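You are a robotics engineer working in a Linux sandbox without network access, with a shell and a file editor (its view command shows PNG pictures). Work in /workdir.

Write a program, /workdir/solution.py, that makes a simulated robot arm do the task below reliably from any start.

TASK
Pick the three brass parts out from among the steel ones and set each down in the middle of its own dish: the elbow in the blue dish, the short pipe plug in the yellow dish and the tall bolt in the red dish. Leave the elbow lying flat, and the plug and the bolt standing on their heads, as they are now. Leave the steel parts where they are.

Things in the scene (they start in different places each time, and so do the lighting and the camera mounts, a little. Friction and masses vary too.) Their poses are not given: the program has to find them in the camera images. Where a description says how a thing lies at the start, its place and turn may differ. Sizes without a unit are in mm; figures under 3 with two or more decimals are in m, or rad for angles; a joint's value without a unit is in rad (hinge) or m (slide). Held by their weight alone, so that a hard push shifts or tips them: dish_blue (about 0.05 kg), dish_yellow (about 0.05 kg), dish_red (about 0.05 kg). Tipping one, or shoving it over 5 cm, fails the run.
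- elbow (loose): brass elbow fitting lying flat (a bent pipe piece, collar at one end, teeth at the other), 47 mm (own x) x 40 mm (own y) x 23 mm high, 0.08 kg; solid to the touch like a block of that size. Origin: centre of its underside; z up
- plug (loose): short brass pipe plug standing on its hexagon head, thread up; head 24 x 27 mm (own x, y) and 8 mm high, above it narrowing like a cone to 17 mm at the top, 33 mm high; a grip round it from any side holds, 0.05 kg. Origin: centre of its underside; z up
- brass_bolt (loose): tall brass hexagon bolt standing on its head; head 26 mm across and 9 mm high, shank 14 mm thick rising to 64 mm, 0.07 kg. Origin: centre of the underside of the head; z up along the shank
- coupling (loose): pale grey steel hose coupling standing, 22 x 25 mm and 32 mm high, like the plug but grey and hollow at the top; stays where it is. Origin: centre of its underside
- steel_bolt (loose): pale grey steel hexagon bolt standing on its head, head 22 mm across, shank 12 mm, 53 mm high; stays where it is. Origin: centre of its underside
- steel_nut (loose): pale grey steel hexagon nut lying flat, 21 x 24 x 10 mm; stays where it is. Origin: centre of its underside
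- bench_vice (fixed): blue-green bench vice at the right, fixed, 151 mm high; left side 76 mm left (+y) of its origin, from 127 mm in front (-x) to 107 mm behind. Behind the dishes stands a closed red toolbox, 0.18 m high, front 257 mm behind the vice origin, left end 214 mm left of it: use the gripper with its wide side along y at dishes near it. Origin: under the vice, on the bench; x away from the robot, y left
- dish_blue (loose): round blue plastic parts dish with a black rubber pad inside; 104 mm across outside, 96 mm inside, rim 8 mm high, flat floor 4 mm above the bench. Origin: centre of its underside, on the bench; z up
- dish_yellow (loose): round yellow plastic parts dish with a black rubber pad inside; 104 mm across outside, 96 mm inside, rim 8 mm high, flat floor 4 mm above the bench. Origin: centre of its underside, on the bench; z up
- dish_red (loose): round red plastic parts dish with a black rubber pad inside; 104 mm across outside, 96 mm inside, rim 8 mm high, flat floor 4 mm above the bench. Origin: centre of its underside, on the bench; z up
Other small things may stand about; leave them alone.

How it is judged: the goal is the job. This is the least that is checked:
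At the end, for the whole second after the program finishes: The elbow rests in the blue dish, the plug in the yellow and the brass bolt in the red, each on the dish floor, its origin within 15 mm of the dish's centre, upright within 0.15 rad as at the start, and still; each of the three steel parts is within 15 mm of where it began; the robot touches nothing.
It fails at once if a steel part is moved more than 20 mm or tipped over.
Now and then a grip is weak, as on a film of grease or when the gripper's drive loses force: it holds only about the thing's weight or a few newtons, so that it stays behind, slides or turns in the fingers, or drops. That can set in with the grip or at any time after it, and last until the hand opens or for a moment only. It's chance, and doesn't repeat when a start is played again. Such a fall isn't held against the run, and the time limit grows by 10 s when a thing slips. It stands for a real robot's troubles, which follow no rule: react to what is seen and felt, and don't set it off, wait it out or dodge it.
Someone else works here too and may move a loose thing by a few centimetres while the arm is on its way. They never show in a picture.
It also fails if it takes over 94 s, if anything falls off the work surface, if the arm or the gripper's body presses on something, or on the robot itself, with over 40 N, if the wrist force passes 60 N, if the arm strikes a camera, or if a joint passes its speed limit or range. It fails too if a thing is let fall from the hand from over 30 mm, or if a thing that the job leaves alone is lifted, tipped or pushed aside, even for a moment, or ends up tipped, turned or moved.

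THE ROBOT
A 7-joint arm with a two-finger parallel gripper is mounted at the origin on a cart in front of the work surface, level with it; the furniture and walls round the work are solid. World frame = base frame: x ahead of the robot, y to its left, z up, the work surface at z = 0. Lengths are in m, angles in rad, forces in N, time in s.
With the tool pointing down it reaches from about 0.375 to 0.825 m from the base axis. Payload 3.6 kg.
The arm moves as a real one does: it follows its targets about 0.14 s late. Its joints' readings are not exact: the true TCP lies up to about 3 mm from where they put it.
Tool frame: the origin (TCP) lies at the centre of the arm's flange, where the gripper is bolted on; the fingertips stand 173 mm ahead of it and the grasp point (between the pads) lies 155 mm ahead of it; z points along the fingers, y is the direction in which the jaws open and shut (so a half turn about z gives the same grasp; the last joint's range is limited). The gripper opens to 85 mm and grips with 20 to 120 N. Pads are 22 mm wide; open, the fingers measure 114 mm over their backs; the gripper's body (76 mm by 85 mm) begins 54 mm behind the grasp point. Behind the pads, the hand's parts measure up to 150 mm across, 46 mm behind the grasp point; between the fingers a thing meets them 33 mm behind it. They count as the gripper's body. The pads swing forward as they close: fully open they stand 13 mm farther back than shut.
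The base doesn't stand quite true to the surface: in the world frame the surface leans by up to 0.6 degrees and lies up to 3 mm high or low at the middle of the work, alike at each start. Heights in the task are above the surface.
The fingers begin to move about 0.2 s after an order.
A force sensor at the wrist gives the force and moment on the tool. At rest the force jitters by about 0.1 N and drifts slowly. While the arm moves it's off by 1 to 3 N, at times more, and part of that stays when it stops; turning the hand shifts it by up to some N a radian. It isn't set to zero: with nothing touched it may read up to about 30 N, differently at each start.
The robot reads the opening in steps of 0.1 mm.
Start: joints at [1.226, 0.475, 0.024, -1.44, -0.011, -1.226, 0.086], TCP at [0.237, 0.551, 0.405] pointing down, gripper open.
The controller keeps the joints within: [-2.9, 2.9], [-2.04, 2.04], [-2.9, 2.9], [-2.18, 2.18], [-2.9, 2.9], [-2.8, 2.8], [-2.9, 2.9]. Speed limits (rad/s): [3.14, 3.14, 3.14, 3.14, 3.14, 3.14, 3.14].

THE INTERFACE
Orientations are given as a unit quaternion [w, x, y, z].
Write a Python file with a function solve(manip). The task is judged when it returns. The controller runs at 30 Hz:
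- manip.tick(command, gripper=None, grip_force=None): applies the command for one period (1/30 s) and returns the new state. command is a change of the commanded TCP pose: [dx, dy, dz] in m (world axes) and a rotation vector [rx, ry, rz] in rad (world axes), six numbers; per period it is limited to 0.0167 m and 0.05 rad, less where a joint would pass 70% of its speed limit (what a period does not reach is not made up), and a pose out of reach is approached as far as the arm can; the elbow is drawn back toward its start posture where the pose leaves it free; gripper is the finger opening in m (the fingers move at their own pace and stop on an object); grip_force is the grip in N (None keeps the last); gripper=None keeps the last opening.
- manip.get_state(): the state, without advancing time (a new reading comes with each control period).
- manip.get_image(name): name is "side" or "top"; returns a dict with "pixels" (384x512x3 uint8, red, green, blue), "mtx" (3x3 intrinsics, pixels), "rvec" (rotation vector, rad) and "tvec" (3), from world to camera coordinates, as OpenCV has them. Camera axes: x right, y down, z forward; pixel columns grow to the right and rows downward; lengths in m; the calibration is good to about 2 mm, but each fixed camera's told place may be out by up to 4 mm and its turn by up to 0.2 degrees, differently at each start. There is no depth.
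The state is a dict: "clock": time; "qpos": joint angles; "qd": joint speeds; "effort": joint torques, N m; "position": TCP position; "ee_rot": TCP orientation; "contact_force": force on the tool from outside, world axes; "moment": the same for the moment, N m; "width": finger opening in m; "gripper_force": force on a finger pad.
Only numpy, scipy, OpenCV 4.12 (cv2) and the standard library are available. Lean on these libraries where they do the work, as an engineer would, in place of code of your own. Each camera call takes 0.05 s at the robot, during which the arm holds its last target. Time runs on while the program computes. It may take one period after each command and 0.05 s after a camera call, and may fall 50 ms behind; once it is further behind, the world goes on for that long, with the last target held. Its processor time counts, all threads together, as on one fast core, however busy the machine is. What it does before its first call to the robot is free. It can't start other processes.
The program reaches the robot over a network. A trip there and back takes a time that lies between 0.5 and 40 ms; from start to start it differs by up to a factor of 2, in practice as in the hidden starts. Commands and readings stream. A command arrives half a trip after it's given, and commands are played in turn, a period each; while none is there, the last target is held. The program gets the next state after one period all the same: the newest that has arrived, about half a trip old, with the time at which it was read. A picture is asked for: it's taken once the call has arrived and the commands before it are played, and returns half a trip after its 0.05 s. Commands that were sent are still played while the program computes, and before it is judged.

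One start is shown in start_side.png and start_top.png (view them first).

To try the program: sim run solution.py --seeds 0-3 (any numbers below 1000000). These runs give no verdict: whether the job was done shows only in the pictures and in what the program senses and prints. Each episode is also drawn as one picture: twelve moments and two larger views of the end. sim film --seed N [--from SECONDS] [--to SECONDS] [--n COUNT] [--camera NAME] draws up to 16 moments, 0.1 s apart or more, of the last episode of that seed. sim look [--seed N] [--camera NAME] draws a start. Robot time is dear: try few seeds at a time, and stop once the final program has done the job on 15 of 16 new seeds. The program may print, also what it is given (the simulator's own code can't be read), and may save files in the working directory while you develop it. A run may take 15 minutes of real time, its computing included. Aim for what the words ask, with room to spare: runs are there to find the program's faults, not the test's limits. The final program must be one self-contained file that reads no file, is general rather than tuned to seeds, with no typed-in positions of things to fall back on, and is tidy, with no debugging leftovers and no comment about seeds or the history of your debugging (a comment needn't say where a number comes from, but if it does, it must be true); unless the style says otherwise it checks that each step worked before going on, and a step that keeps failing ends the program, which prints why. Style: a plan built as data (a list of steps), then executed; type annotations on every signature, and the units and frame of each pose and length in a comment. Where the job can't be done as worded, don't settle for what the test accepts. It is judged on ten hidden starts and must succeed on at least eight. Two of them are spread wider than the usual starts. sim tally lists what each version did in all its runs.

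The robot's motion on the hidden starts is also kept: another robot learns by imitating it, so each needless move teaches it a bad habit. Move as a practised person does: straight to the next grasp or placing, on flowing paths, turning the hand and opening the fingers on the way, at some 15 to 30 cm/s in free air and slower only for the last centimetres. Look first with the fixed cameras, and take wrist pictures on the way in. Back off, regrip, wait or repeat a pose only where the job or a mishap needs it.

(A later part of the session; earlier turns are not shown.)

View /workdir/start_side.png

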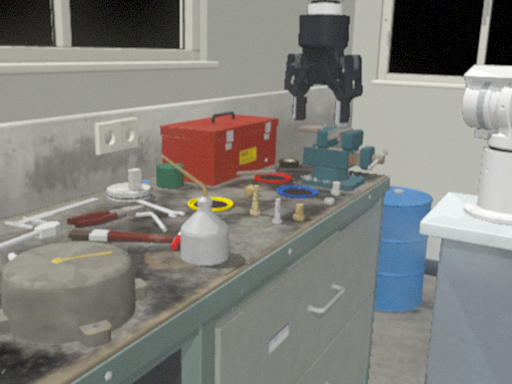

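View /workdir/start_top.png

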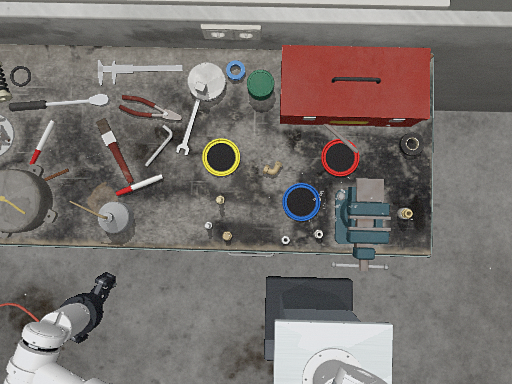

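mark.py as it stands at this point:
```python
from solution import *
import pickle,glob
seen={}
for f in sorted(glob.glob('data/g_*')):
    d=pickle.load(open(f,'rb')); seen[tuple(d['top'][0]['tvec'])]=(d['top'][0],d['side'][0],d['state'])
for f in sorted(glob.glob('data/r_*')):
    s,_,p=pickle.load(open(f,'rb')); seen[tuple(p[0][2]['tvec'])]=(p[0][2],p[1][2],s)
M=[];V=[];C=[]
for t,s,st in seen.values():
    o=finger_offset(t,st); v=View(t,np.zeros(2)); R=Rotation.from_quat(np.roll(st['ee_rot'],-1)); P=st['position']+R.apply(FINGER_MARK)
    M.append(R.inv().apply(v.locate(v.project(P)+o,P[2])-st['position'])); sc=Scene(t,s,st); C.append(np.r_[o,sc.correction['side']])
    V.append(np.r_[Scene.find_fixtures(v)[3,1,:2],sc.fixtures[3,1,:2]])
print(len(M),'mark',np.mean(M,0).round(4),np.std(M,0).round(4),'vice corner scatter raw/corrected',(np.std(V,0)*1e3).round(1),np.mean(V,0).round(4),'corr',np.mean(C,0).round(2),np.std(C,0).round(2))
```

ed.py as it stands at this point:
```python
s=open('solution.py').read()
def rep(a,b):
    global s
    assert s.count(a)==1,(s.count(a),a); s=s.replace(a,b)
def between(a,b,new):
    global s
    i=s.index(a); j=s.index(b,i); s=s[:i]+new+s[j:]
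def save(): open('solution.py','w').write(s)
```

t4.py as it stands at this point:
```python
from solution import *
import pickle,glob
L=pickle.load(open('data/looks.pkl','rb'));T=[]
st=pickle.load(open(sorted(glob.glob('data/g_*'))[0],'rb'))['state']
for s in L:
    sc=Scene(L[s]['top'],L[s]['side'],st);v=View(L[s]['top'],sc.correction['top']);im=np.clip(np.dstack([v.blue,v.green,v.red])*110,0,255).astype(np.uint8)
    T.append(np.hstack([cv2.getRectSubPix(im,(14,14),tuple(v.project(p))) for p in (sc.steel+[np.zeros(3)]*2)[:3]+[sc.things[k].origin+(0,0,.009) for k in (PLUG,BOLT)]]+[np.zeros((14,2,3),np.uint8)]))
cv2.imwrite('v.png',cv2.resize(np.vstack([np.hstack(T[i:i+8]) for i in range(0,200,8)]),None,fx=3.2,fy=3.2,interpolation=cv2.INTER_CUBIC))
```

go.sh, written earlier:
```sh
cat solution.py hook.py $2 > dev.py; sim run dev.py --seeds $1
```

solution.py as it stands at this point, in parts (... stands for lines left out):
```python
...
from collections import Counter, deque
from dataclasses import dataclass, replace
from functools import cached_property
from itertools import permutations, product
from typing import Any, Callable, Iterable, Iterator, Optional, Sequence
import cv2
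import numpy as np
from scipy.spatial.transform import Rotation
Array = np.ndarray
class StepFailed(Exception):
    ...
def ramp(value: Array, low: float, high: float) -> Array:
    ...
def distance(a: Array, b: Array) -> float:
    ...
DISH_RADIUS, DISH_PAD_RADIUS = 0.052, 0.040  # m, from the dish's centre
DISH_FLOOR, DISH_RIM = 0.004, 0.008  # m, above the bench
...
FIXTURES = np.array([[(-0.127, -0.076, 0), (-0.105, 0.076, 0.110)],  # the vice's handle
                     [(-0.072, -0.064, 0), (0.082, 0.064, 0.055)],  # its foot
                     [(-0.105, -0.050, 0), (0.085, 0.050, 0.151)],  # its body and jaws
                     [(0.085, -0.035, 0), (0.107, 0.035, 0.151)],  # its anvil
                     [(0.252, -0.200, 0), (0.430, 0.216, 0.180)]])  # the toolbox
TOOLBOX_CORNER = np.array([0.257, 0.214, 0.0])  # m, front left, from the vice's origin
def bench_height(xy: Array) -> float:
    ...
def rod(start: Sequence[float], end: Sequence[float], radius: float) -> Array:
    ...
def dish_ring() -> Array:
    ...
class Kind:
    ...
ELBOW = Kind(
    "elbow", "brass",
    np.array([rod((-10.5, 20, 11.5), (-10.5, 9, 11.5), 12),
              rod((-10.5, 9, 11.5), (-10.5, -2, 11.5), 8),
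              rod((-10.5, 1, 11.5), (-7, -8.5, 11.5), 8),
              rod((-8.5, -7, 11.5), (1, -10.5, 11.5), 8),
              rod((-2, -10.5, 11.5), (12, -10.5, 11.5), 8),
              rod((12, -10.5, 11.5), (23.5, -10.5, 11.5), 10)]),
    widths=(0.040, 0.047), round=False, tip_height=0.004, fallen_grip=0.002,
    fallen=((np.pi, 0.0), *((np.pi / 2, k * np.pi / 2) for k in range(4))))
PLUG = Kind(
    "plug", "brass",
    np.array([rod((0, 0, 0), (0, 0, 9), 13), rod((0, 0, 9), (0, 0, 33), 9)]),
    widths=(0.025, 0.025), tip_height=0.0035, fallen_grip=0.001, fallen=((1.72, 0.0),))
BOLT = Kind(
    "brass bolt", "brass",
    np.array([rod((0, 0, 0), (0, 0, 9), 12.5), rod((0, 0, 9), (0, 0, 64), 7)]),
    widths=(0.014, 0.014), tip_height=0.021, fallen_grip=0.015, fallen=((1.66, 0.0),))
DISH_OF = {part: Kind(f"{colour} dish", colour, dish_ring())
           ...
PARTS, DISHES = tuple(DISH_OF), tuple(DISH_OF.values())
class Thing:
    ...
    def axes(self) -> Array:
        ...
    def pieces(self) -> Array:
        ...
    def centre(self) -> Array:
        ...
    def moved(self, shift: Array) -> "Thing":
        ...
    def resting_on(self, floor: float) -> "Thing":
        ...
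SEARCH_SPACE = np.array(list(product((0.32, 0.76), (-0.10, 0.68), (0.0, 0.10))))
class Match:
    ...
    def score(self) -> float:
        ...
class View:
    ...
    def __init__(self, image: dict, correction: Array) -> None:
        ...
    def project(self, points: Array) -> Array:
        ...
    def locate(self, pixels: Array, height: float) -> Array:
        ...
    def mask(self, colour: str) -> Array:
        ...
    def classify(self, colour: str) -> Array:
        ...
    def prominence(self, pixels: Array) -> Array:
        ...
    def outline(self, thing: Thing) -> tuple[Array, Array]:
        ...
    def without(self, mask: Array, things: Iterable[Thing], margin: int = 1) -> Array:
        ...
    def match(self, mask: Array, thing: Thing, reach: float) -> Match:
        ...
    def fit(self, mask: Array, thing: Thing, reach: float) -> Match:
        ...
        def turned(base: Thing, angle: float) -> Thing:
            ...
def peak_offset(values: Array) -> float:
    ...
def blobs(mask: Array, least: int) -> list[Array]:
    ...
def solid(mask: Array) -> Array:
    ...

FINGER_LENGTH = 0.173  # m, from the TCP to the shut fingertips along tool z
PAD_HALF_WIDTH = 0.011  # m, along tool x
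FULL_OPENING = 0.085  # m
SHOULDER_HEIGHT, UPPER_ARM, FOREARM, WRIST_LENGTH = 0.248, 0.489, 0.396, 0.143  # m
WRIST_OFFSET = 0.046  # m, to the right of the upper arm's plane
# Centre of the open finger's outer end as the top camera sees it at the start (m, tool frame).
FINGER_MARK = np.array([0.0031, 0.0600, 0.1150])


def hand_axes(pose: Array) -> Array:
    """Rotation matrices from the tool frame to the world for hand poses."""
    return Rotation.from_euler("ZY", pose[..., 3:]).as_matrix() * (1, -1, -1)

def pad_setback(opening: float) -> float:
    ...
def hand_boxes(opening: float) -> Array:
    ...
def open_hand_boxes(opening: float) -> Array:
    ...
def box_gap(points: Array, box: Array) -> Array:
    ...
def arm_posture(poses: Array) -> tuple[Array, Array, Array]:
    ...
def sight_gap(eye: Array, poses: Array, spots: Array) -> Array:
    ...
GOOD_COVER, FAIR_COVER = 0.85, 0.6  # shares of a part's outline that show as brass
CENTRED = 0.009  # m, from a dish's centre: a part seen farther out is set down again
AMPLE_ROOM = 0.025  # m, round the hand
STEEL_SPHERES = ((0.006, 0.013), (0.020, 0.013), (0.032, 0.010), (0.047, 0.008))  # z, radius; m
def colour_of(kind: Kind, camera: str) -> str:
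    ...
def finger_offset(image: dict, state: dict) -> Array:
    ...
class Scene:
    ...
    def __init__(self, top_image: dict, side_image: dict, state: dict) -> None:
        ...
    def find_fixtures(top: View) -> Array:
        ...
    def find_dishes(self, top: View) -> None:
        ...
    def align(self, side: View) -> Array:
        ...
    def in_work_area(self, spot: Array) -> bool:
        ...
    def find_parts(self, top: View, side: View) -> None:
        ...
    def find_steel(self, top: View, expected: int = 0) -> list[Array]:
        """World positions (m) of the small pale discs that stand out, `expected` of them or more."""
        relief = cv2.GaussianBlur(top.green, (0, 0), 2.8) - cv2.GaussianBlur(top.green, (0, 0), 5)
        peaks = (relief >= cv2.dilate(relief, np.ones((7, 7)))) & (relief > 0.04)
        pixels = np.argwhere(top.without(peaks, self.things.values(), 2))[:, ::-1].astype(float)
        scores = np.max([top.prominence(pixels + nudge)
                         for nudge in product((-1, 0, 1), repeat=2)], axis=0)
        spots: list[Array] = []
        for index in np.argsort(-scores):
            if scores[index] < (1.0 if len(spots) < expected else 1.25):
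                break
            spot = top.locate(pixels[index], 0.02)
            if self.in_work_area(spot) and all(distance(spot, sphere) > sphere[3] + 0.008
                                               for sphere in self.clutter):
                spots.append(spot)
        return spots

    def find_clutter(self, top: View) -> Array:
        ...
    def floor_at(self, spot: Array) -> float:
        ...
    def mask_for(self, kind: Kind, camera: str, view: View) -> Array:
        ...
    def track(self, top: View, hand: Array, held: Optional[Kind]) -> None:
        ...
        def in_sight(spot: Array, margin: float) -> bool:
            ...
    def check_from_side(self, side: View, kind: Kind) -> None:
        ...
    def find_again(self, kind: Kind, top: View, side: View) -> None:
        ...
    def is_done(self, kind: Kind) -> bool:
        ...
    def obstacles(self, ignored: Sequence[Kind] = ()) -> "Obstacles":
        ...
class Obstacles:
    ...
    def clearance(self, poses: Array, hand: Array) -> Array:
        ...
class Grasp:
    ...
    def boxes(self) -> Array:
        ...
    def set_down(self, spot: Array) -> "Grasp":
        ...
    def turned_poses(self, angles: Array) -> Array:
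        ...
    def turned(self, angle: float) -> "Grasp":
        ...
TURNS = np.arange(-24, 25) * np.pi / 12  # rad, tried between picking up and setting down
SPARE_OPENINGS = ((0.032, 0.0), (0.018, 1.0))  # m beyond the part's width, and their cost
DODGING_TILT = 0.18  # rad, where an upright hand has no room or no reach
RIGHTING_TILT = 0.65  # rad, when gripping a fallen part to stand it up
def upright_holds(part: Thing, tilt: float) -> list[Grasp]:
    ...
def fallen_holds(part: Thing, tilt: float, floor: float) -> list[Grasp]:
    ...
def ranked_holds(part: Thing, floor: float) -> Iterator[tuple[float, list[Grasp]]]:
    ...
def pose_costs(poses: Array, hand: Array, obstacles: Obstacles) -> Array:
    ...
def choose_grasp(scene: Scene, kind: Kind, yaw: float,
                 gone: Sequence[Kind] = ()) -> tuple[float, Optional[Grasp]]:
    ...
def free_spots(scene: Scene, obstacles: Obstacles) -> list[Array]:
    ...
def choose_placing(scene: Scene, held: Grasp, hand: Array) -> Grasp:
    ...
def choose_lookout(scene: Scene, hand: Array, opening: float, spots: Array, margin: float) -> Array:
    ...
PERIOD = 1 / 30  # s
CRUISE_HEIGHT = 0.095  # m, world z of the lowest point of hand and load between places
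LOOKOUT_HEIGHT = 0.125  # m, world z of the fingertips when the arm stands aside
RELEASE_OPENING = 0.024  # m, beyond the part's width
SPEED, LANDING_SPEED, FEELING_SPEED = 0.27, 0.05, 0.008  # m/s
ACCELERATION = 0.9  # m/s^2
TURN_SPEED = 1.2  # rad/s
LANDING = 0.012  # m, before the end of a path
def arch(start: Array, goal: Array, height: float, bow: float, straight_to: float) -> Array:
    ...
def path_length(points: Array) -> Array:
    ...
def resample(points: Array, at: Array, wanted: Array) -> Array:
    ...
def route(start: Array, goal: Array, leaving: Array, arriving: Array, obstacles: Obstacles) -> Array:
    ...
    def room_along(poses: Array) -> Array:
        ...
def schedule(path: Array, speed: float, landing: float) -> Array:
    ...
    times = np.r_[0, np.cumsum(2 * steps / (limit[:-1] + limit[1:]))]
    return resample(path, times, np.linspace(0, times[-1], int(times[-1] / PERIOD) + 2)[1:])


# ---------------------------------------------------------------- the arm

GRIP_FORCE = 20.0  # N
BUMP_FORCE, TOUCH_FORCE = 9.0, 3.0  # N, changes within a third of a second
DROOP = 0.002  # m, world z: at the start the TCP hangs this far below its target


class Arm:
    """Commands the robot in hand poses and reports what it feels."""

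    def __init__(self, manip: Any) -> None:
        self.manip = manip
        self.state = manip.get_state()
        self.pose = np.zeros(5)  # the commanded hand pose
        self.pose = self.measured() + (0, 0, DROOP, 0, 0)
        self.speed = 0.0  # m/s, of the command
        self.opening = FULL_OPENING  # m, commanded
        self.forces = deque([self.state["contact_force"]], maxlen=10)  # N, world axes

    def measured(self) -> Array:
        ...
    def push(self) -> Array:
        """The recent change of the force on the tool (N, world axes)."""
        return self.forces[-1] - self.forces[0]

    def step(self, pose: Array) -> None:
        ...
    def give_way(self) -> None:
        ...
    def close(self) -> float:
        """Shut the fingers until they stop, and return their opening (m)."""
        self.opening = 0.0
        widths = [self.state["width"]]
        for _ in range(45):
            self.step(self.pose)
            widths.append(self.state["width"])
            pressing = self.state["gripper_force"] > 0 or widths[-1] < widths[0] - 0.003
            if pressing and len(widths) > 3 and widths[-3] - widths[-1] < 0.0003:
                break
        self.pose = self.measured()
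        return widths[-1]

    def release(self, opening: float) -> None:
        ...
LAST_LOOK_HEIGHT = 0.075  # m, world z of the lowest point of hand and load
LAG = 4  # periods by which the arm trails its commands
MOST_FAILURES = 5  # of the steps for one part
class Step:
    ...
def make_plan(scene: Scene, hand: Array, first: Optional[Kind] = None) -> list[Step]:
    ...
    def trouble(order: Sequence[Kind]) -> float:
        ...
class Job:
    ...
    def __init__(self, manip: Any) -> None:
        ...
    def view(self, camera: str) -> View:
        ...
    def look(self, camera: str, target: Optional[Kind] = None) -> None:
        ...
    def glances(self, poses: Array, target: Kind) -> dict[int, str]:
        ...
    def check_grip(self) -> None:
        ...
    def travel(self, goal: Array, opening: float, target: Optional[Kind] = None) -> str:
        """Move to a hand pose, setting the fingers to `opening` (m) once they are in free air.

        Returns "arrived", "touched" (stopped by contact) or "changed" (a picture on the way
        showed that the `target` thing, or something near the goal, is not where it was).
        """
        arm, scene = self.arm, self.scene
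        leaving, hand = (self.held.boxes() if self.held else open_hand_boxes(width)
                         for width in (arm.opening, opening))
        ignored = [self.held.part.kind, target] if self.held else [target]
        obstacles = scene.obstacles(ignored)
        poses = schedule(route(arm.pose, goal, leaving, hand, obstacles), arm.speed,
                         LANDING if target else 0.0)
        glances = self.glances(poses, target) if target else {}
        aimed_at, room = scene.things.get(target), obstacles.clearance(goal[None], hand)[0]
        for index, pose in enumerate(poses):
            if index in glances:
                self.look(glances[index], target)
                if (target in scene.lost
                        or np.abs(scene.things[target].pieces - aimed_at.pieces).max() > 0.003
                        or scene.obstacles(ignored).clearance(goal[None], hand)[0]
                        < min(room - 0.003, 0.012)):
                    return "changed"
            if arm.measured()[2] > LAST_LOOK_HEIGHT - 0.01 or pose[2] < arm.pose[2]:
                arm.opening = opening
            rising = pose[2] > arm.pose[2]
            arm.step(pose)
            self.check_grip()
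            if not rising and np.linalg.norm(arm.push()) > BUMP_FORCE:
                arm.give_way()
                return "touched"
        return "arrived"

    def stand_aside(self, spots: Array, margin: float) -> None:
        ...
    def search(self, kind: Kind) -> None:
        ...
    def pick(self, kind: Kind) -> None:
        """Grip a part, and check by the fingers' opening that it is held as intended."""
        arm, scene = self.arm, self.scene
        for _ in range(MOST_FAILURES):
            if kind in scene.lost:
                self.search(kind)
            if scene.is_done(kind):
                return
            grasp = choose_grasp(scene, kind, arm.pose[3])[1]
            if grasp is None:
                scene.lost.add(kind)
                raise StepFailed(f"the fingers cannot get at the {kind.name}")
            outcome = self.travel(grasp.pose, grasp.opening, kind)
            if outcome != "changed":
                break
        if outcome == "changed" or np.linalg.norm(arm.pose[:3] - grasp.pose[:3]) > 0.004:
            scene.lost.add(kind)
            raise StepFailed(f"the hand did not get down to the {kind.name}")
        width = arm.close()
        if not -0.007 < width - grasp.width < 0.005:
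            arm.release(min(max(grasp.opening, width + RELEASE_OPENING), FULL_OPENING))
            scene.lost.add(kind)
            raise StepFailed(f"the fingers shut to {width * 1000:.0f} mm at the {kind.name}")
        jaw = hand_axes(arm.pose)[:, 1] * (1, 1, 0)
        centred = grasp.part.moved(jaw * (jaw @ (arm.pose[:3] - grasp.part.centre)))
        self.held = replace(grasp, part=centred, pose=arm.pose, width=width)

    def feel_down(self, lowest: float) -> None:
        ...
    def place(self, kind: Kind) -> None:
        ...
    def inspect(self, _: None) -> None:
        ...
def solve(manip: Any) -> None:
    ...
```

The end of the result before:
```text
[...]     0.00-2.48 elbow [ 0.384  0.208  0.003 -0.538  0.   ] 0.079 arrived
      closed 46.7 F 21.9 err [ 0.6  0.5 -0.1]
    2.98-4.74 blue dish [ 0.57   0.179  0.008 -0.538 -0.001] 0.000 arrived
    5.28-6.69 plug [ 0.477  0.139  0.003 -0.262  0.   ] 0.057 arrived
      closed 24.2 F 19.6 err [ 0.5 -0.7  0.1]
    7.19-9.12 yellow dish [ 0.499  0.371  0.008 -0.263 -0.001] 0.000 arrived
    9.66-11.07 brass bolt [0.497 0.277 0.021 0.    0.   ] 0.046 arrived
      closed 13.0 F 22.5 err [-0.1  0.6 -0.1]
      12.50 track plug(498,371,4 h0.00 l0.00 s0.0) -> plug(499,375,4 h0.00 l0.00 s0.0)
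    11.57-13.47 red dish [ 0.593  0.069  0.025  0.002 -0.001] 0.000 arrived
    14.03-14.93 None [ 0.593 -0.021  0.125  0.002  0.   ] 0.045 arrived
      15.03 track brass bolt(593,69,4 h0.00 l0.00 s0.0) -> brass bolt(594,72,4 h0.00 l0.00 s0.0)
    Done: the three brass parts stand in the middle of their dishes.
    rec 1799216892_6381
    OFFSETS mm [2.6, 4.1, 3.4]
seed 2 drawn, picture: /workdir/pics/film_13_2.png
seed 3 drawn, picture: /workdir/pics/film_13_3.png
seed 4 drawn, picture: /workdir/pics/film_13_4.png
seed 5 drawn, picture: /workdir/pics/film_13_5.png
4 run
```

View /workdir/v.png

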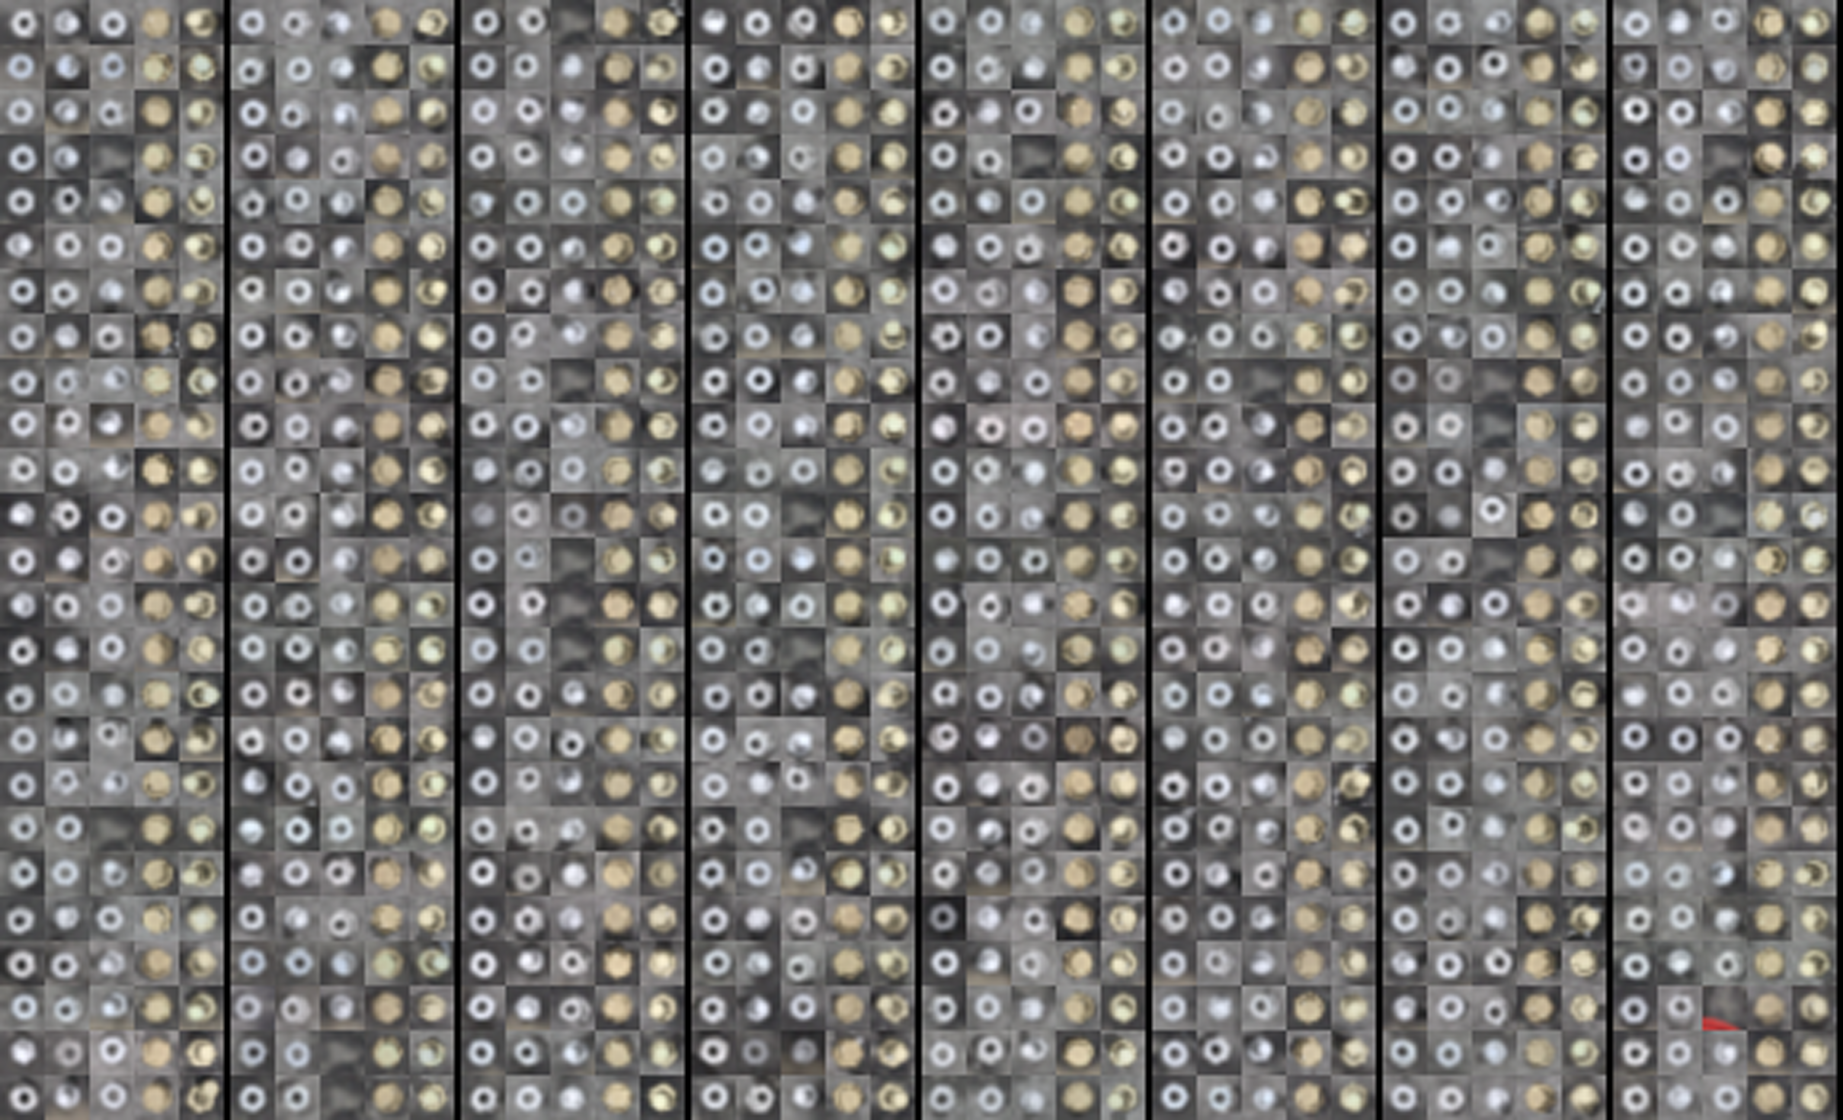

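```bash
cd /workdir; python3 plot.py 1799216891_6380 4 8; python3 -c "
import cv2;cv2.imwrite('v0.png',cv2.imread('v.png')[:660])"; python3 plot.py 1799216892_6382 4 14;  python3 -c "
import cv2,numpy as np;cv2.imwrite('v.png',np.vstack([cv2.imread('v0.png'),cv2.imread('v.png')[:660]]))"
cat > he.py <<'E'
# hand-to-camera offset along the jaws, from where released parts are seen afterwards
from solution import *
import pickle,glob
A=[];b=[]
for f in sorted(glob.glob('data/r_*')):
    s0,log,p=pickle.load(open(f,'rb')); sc=Scene(p[0][2],p[1][2],s0); 
    if p[-1][0]!='top': continue
    v=View(p[-1][2],sc.correction['top'])
    rel=[log[i][0] for i in range(1,len(log)) if log[i-1][2]==0 and log[i][2]>0]
    if len(rel)!=3: continue
    for st in rel:
        R=Rotation.from_quat(np.roll(st['ee_rot'],-1)).as_matrix(); tip=st['position']+R[:,2]*.173
        k=min(PARTS,key=lambda k:distance(tip,sc.things[DISH_OF[k]].origin)); m=v.fit(v.mask('brass from above'),Thing(k,np.r_[tip[:2],.004]),.01)
        A.append(R[:2,1]); b.append(R[:2,1]@(m.thing.origin-tip)[:2])
        if k is ELBOW: print('%.3f'%((m.thing.heading-np.arctan2(R[1,0],R[0,0])+np.pi/4)%(np.pi/2)-np.pi/4),end=' ')
x=np.linalg.lstsq(A,b,rcond=None)[0]; print('\n',len(b),'seen - hand',x*1e3,'resid',np.std(b-np.array(A)@x)*1e3,'new mark',FINGER_MARK+Rotation.from_quat(np.roll(s0['ee_rot'],-1)).inv().apply(np.r_[x*.785,0]))
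E
python3 he.py; python3 mark.py
```

View /workdir/v.png

```text
0.022 -0.012 0.019 0.039 0.010 -0.007 
 18 seen - hand [0.39502954 2.79481123] resid 0.7781745923043099 new mark [0.00523787 0.05941779 0.11499842]
6 mark [0.0027 0.0597 0.115 ] [0.0019 0.0021 0.    ] vice corner scatter raw/corrected [3.  2.4 1.3 0.6] [ 0.543  -0.022   0.5435 -0.0217] corr [0.09 0.21 0.11 0.28] [0.89 1.   1.26 1.61]
```

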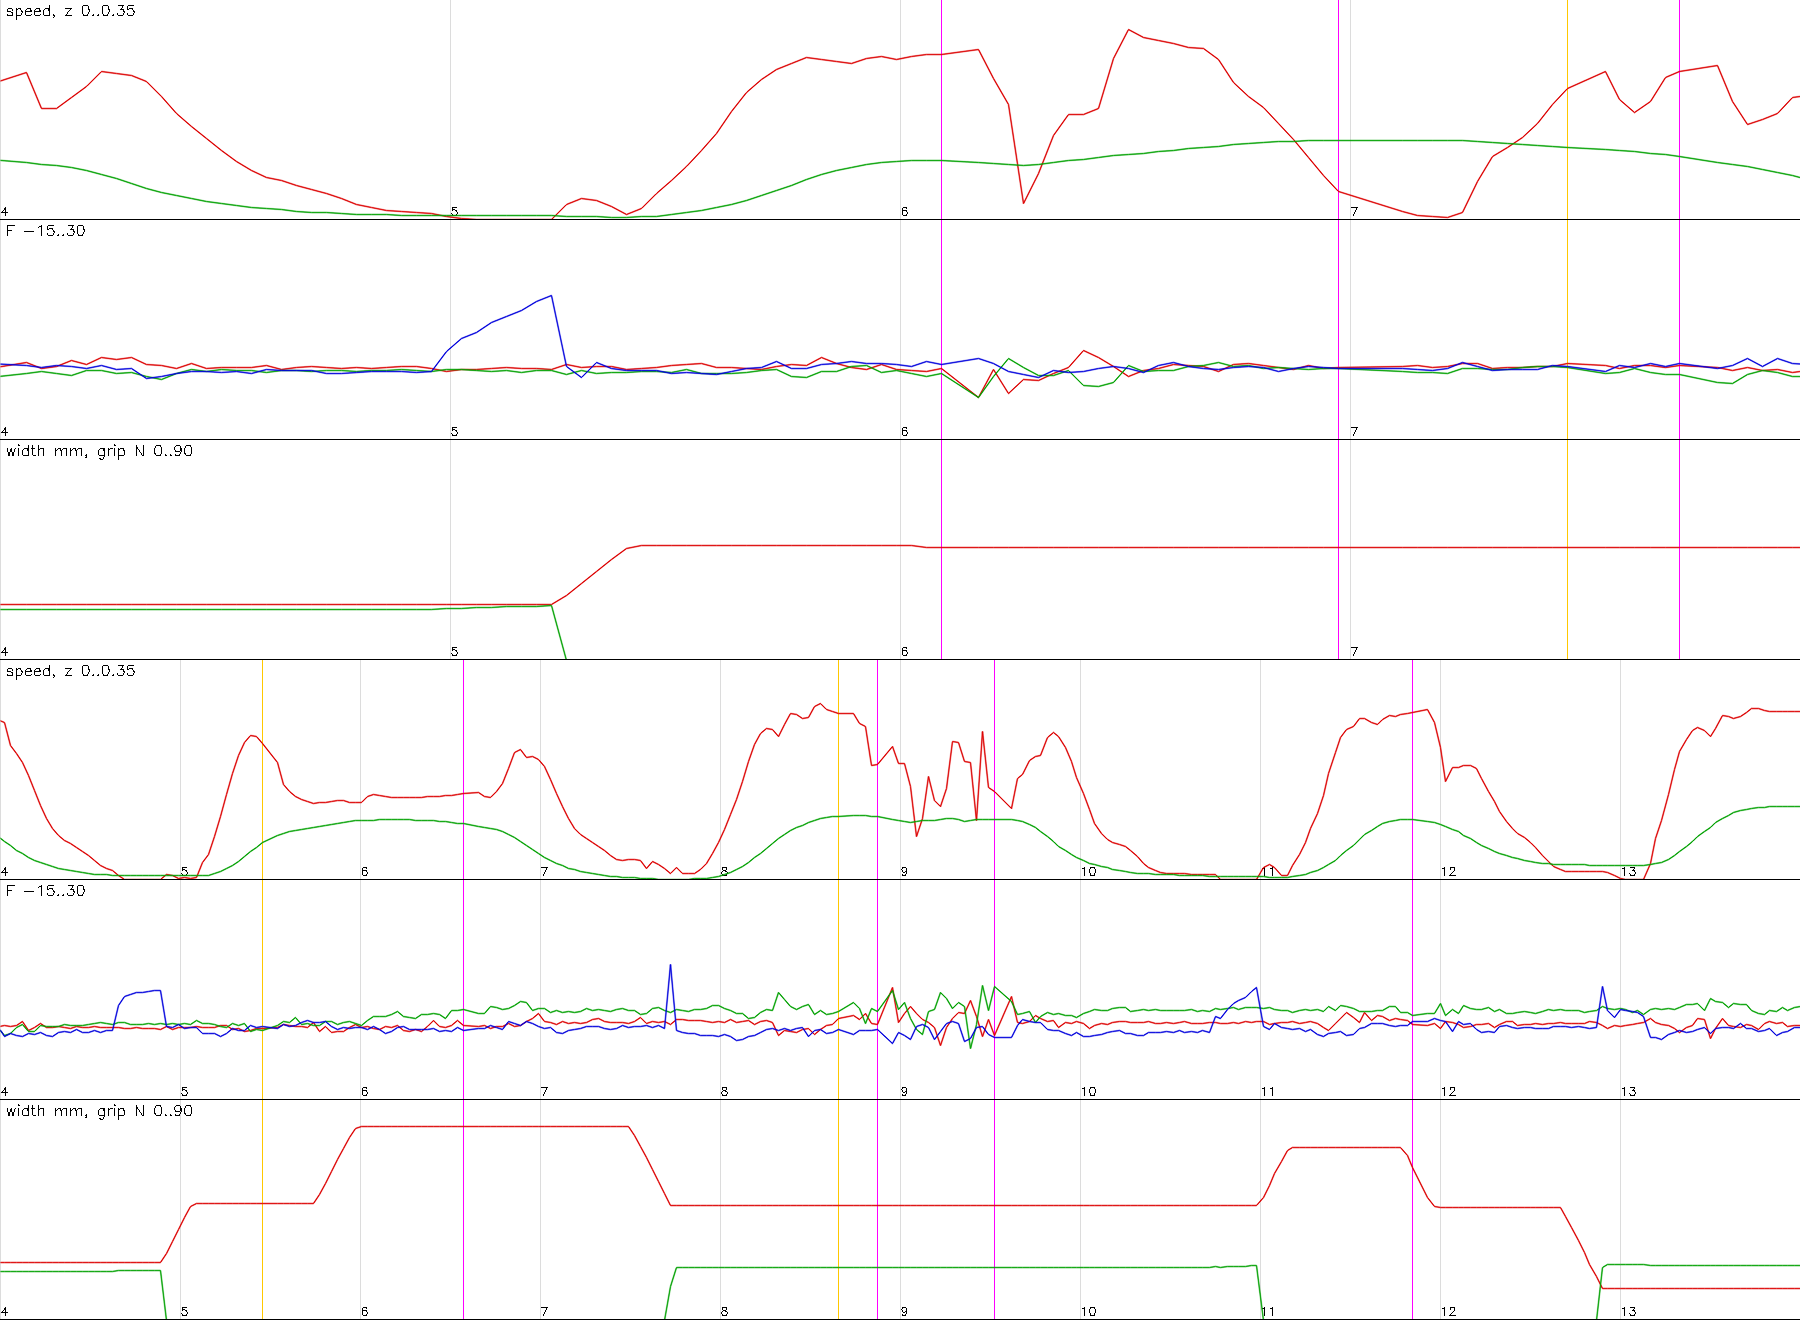

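```bash
cd /workdir; python3 - <<'E'
from ed import *
rep("0.0031, 0.0600, 0.1150","0.0052, 0.0594, 0.1150")
rep('''        spots: list[Array] = []
''','''        scores += 0.5 * cv2.dilate(top.blue, np.ones((5, 5)))[tuple(pixels.astype(int).T[::-1])]
        spots: list[Array] = []
''')
rep("(1.0 if len(spots) < expected else 1.25)","(1.5 if len(spots) < expected else 2.0)")
rep('''        """The recent change of the force on the tool (N, world axes)."""
        return self.forces[-1] - self.forces[0]''','''        """The recent change of the force on the tool (N, world axes), less any one-off spike."""
        changes = np.array(self.forces)[-2:] - np.median(np.array(self.forces)[:5], axis=0)
        return changes[np.abs(changes).argmin(0), range(3)]''')
rep("BUMP_FORCE, TOUCH_FORCE = 9.0, 3.0  # N, changes within a third of a second",'''# Changes of force (N) within a third of a second: any way, upward in motion, upward at a creep.
BUMP_FORCE, LANDING_FORCE, TOUCH_FORCE = 15.0, 7.0, 2.2''')
rep('''            if not rising and np.linalg.norm(arm.push()) > BUMP_FORCE:''','''            push = arm.push()
            if (sinking and push[2] > LANDING_FORCE
                    or index > 2 * arm.forces.maxlen and np.linalg.norm(push) > BUMP_FORCE):''')
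rep('''            if arm.measured()[2] > LAST_LOOK_HEIGHT - 0.01 or pose[2] < arm.pose[2]:
                arm.opening = opening
            rising = pose[2] > arm.pose[2]
''','''            sinking = pose[2] < arm.pose[2]
            if sinking or pose[2] > LAST_LOOK_HEIGHT:
                arm.opening = opening
''')
rep('''        self.pose = self.measured()
        return''','''        if np.linalg.norm(self.measured()[:3] - self.pose[:3]) > 0.005:
            self.pose = self.measured()  # the controller has cut some command short
        return''')
rep('''        jaw = hand_axes(arm.pose)[:, 1] * (1, 1, 0)
        centred = grasp.part.moved(jaw * (jaw @ (arm.pose[:3] - grasp.part.centre)))
        self.held = replace(grasp, part=centred, pose=arm.pose, width=width)''','''        pose = arm.measured()
        jaw = hand_axes(pose)[:, 1]
        centred = grasp.part.moved(jaw * (jaw @ (pose[:3] - grasp.part.centre)))
        self.held = replace(grasp, part=centred, pose=np.r_[pose[:3], grasp.pose[3:]], width=width)''')
save()
E
sed -i 's/((a.pose-p)/((a.measured()-p)/' hook.py
cat > lay.py <<'E'

def _lay(j,kind,heading):
    """Gently lay a part on its side, as if it had fallen there."""
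    a,sc=j.arm,j.scene; ob=sc.obstacles([kind]); part=sc.things[kind]; best=(np.inf,)
    lean=kind.fallen[-1][0]
    for g in upright_holds(part,-.8)[::3 if kind.round else 1]:
      for flip in (0,1):
        p=g.pose.copy(); pt=replace(part,heading=p[3],spin=0 if kind.round else part.heading+part.spin-p[3])
        if flip: p[3]+=np.pi; p[4]*=-1
        p[3]=(p[3]+np.pi)%(2*np.pi)-np.pi
        c=pose_costs(p[None],hand_boxes(g.width+.03),ob)[0]+abs(p[3]-.5)
        if c<best[0]: best=(c,replace(g,part=pt,pose=p,final_lean=lean))
    g=best[1]; j.travel(g.pose,g.width+.03); a.close(); j.held=g; best=(np.inf,)
    for spot in free_spots(sc,ob):
        s=g.set_down(spot); P=s.turned_poses(TURNS); c=pose_costs(P,hand_boxes(.06),ob)+10*(1-np.cos(s.part.heading+TURNS-heading))+.1*abs(TURNS)
        if c.min()<best[0]: best=(c.min(),s.turned(TURNS[c.argmin()]))
    s=best[1]; goal=s.pose.copy(); goal[2]=max(goal[2]+.002,.011); j.travel(goal,0); [a.step(a.pose) for _ in range(5)]; a.release(min(.085,g.width+.03)); j.held=None
    print('LAID',_f(s.part)); sc.things[kind]=part.moved((s.part.centre-part.centre)*(1,1,0)); sc.lost.add(kind)
def _prelude(r):
    o=Job.__init__
    def init(j,m):
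        o(j,m); _lay(j,*LAY)
    Job.__init__=init
E
python3 t4.py
for t in "BOLT,-1.2 7" "PLUG,1.8 9"; do set -- $t; (cat lay.py; echo "LAY=($1)") > x.py; sh go.sh $2 x.py; done
```

View /workdir/v.png

```text
seed 7: ran (30.14 s)
  peaks (forces smoothed over 0.04 s; joint_speed as a share of its limit): {'wrist_N': 21.29, 'joint_speed': 0.44}
  printed:
    corr {'top': array([1.945, 0.506]), 'side': array([ 2.163, -1.052])} steel 3 elbow(483,406,0 h3.84 l0.00 s0.0) plug(430,86,-1 h0.00 l0.00 s0.0) brass bolt(423,319,-1 h0.00 l0.00 s0.0)
    0.00-2.03 None [0.423 0.319 0.028 0.785 0.8  ] 0.044 arrived
      closed 9.2 F 17.8 err [ 1.2  1.2 -0.1]
    2.57-6.27 None [ 0.394  0.347  0.012  2.356 -0.86 ] 0.000 arrived
    LAID brass bolt(374,367,13 h5.50 l1.66 s0.0)
    6.77-8.70 None [0.334 0.437 0.125 2.356 0.   ] 0.045 arrived
      8.80 find_again brass bolt(397,344,-1 h0.00 l0.00 s0.0) -> brass bolt(376,373,13 h5.50 l1.66 s0.0)
      8.80 find_again lost: []
    8.80-10.64 brass bolt [ 0.393  0.356  0.008  2.359 -0.65 ] 0.046 arrived
      closed 12.7 F 21.8 err [0.2 1.3 0.2]
    11.14-15.14 red dish [0.562 0.184 0.028 1.574 1.01 ] 0.000 arrived
    15.88-18.14 None [0.442 0.094 0.125 1.574 0.   ] 0.045 arrived
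      18.24 find_again brass bolt(562,186,4 h4.72 l0.00 s0.0) -> brass bolt(567,193,4 h0.00 l0.00 s0.0)
      18.24 find_again lost: []
    18.24-19.33 plug [0.43  0.086 0.002 1.571 0.   ] 0.057 arrived
      closed 22.5 F 21.2 err [ 0.1  0.7 -0.2]
    19.87-21.87 yellow dish [0.571 0.299 0.008 1.571 0.   ] 0.000 arrived
    22.43-24.08 elbow [0.483 0.406 0.004 0.698 0.   ] 0.072 arrived
      closed 39.4 F 21.0 err [ 1.2 -0.  -1.1]
    24.58-26.98 blue dish [0.579 0.075 0.007 0.96  0.   ] 0.000 arrived
    27.55-28.68 None [0.429 0.075 0.125 0.96  0.   ] 0.063 arrived
      28.78 track plug(571,298,4 h0.00 l0.00 s0.0) -> plug(575,299,4 h0.00 l0.00 s0.0)
    Done: the three brass parts stand in the middle of their dishes.
    rec 1799217124_6548
    OFFSETS mm [3.1, 4.5, 8.4]
seed 7 drawn, picture: /workdir/pics/film_14_7.png
1 run
seed 9: ran (35.63 s)
  peaks (forces smoothed over 0.04 s; joint_speed as a share of its limit): {'wrist_N': 12.12, 'joint_speed': 0.49}; upsets: ['elbow was moved 22 mm at 2.2 s']
  printed:
    corr {'top': array([ 0.583, -2.122]), 'side': array([-1.839,  2.773])} steel 3 elbow(457,252,-1 h3.56 l0.00 s0.0) plug(377,291,-1 h0.00 l0.00 s0.0) brass bolt(503,129,-1 h0.00 l0.00 s0.0)
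    0.00-3.17 None [ 0.377  0.291  0.01  -0.785  0.8  ] 0.055 arrived
      closed 22.1 F 21.8 err [ 0.5  0.6 -0.5]
    3.67-7.47 None [ 0.577  0.317  0.015 -1.571 -0.92 ] 0.000 arrived
    LAID plug(577,305,15 h1.57 l1.72 s0.0)
    7.97-10.00 None [ 0.577  0.437  0.125 -1.552  0.   ] 0.055 arrived
      10.10 track elbow(457,252,-1 h3.56 l0.00 s0.0) -> elbow(438,241,-1 h3.56 l0.00 s0.0)
      10.10 find_again plug(577,322,-1 h0.00 l0.00 s0.0) -> plug(587,308,15 h1.71 l1.72 s0.0)
      10.10 find_again lost: []
    10.10-11.94 plug [ 0.586  0.318  0.01  -1.431 -0.65 ] 0.057 arrived
      closed 22.5 F 19.0 err [ 1.3 -0.5  0.6]
    12.47-16.38 yellow dish [ 0.511  0.385  0.011 -1.431  1.07 ] 0.000 arrived
    16.77-19.14 None [ 0.511  0.505  0.125 -1.421  0.   ] 0.047 arrived
      19.24 find_again plug(512,382,0 h1.71 l0.00 s0.0) -> plug(511,390,0 h0.00 l0.00 s0.0)
      19.24 find_again lost: []
    Step 'place' failed: the plug is not yet upright in the middle of its dish.
    19.24-20.65 plug [ 0.511  0.39   0.004 -1.309  0.   ] 0.057 arrived
      closed 24.7 F 19.7 err [0.8 0.1 0. ]
      22.42 new steel [array([0.594, 0.367, 0.02 ]), array([0.561, 0.355, 0.02 ])]
    21.15-23.35 yellow dish [ 0.596  0.101  0.008 -1.571  0.   ] 0.000 arrived
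    23.92-25.48 brass bolt [ 0.503  0.129  0.02  -0.785  0.   ] 0.046 arrived
      closed 13.0 F 22.6 err [-0.7 -0.3 -0.7]
    25.98-27.46 red dish [ 0.582  0.212  0.025 -0.785  0.   ] 0.000 arrived
    28.06-29.68 elbow [ 0.438  0.241  0.003 -1.157  0.   ] 0.079 arrived
      closed 46.6 F 21.5 err [1.8 0.1 0. ]
    30.18-32.67 blue dish [ 0.595 -0.008  0.008  0.414  0.   ] 0.000 arrived
    33.24-34.17 None [ 0.595 -0.098  0.125  0.414  0.   ] 0.071 arrived
      34.27 track elbow(594,-8,3 h5.13 l0.00 s0.0) -> elbow(598,-0,4 h5.13 l0.00 s0.0)
      34.27 track brass bolt(582,212,4 h0.00 l0.00 s0.0) -> brass bolt(585,215,4 h0.00 l0.00 s0.0)
    Done: the three brass parts stand in the middle of their dishes.
    rec 1799217192_6571
    OFFSETS mm [8.7, 0.8, 4.2]
seed 9 drawn, picture: /workdir/pics/film_15_9.png
1 run
```

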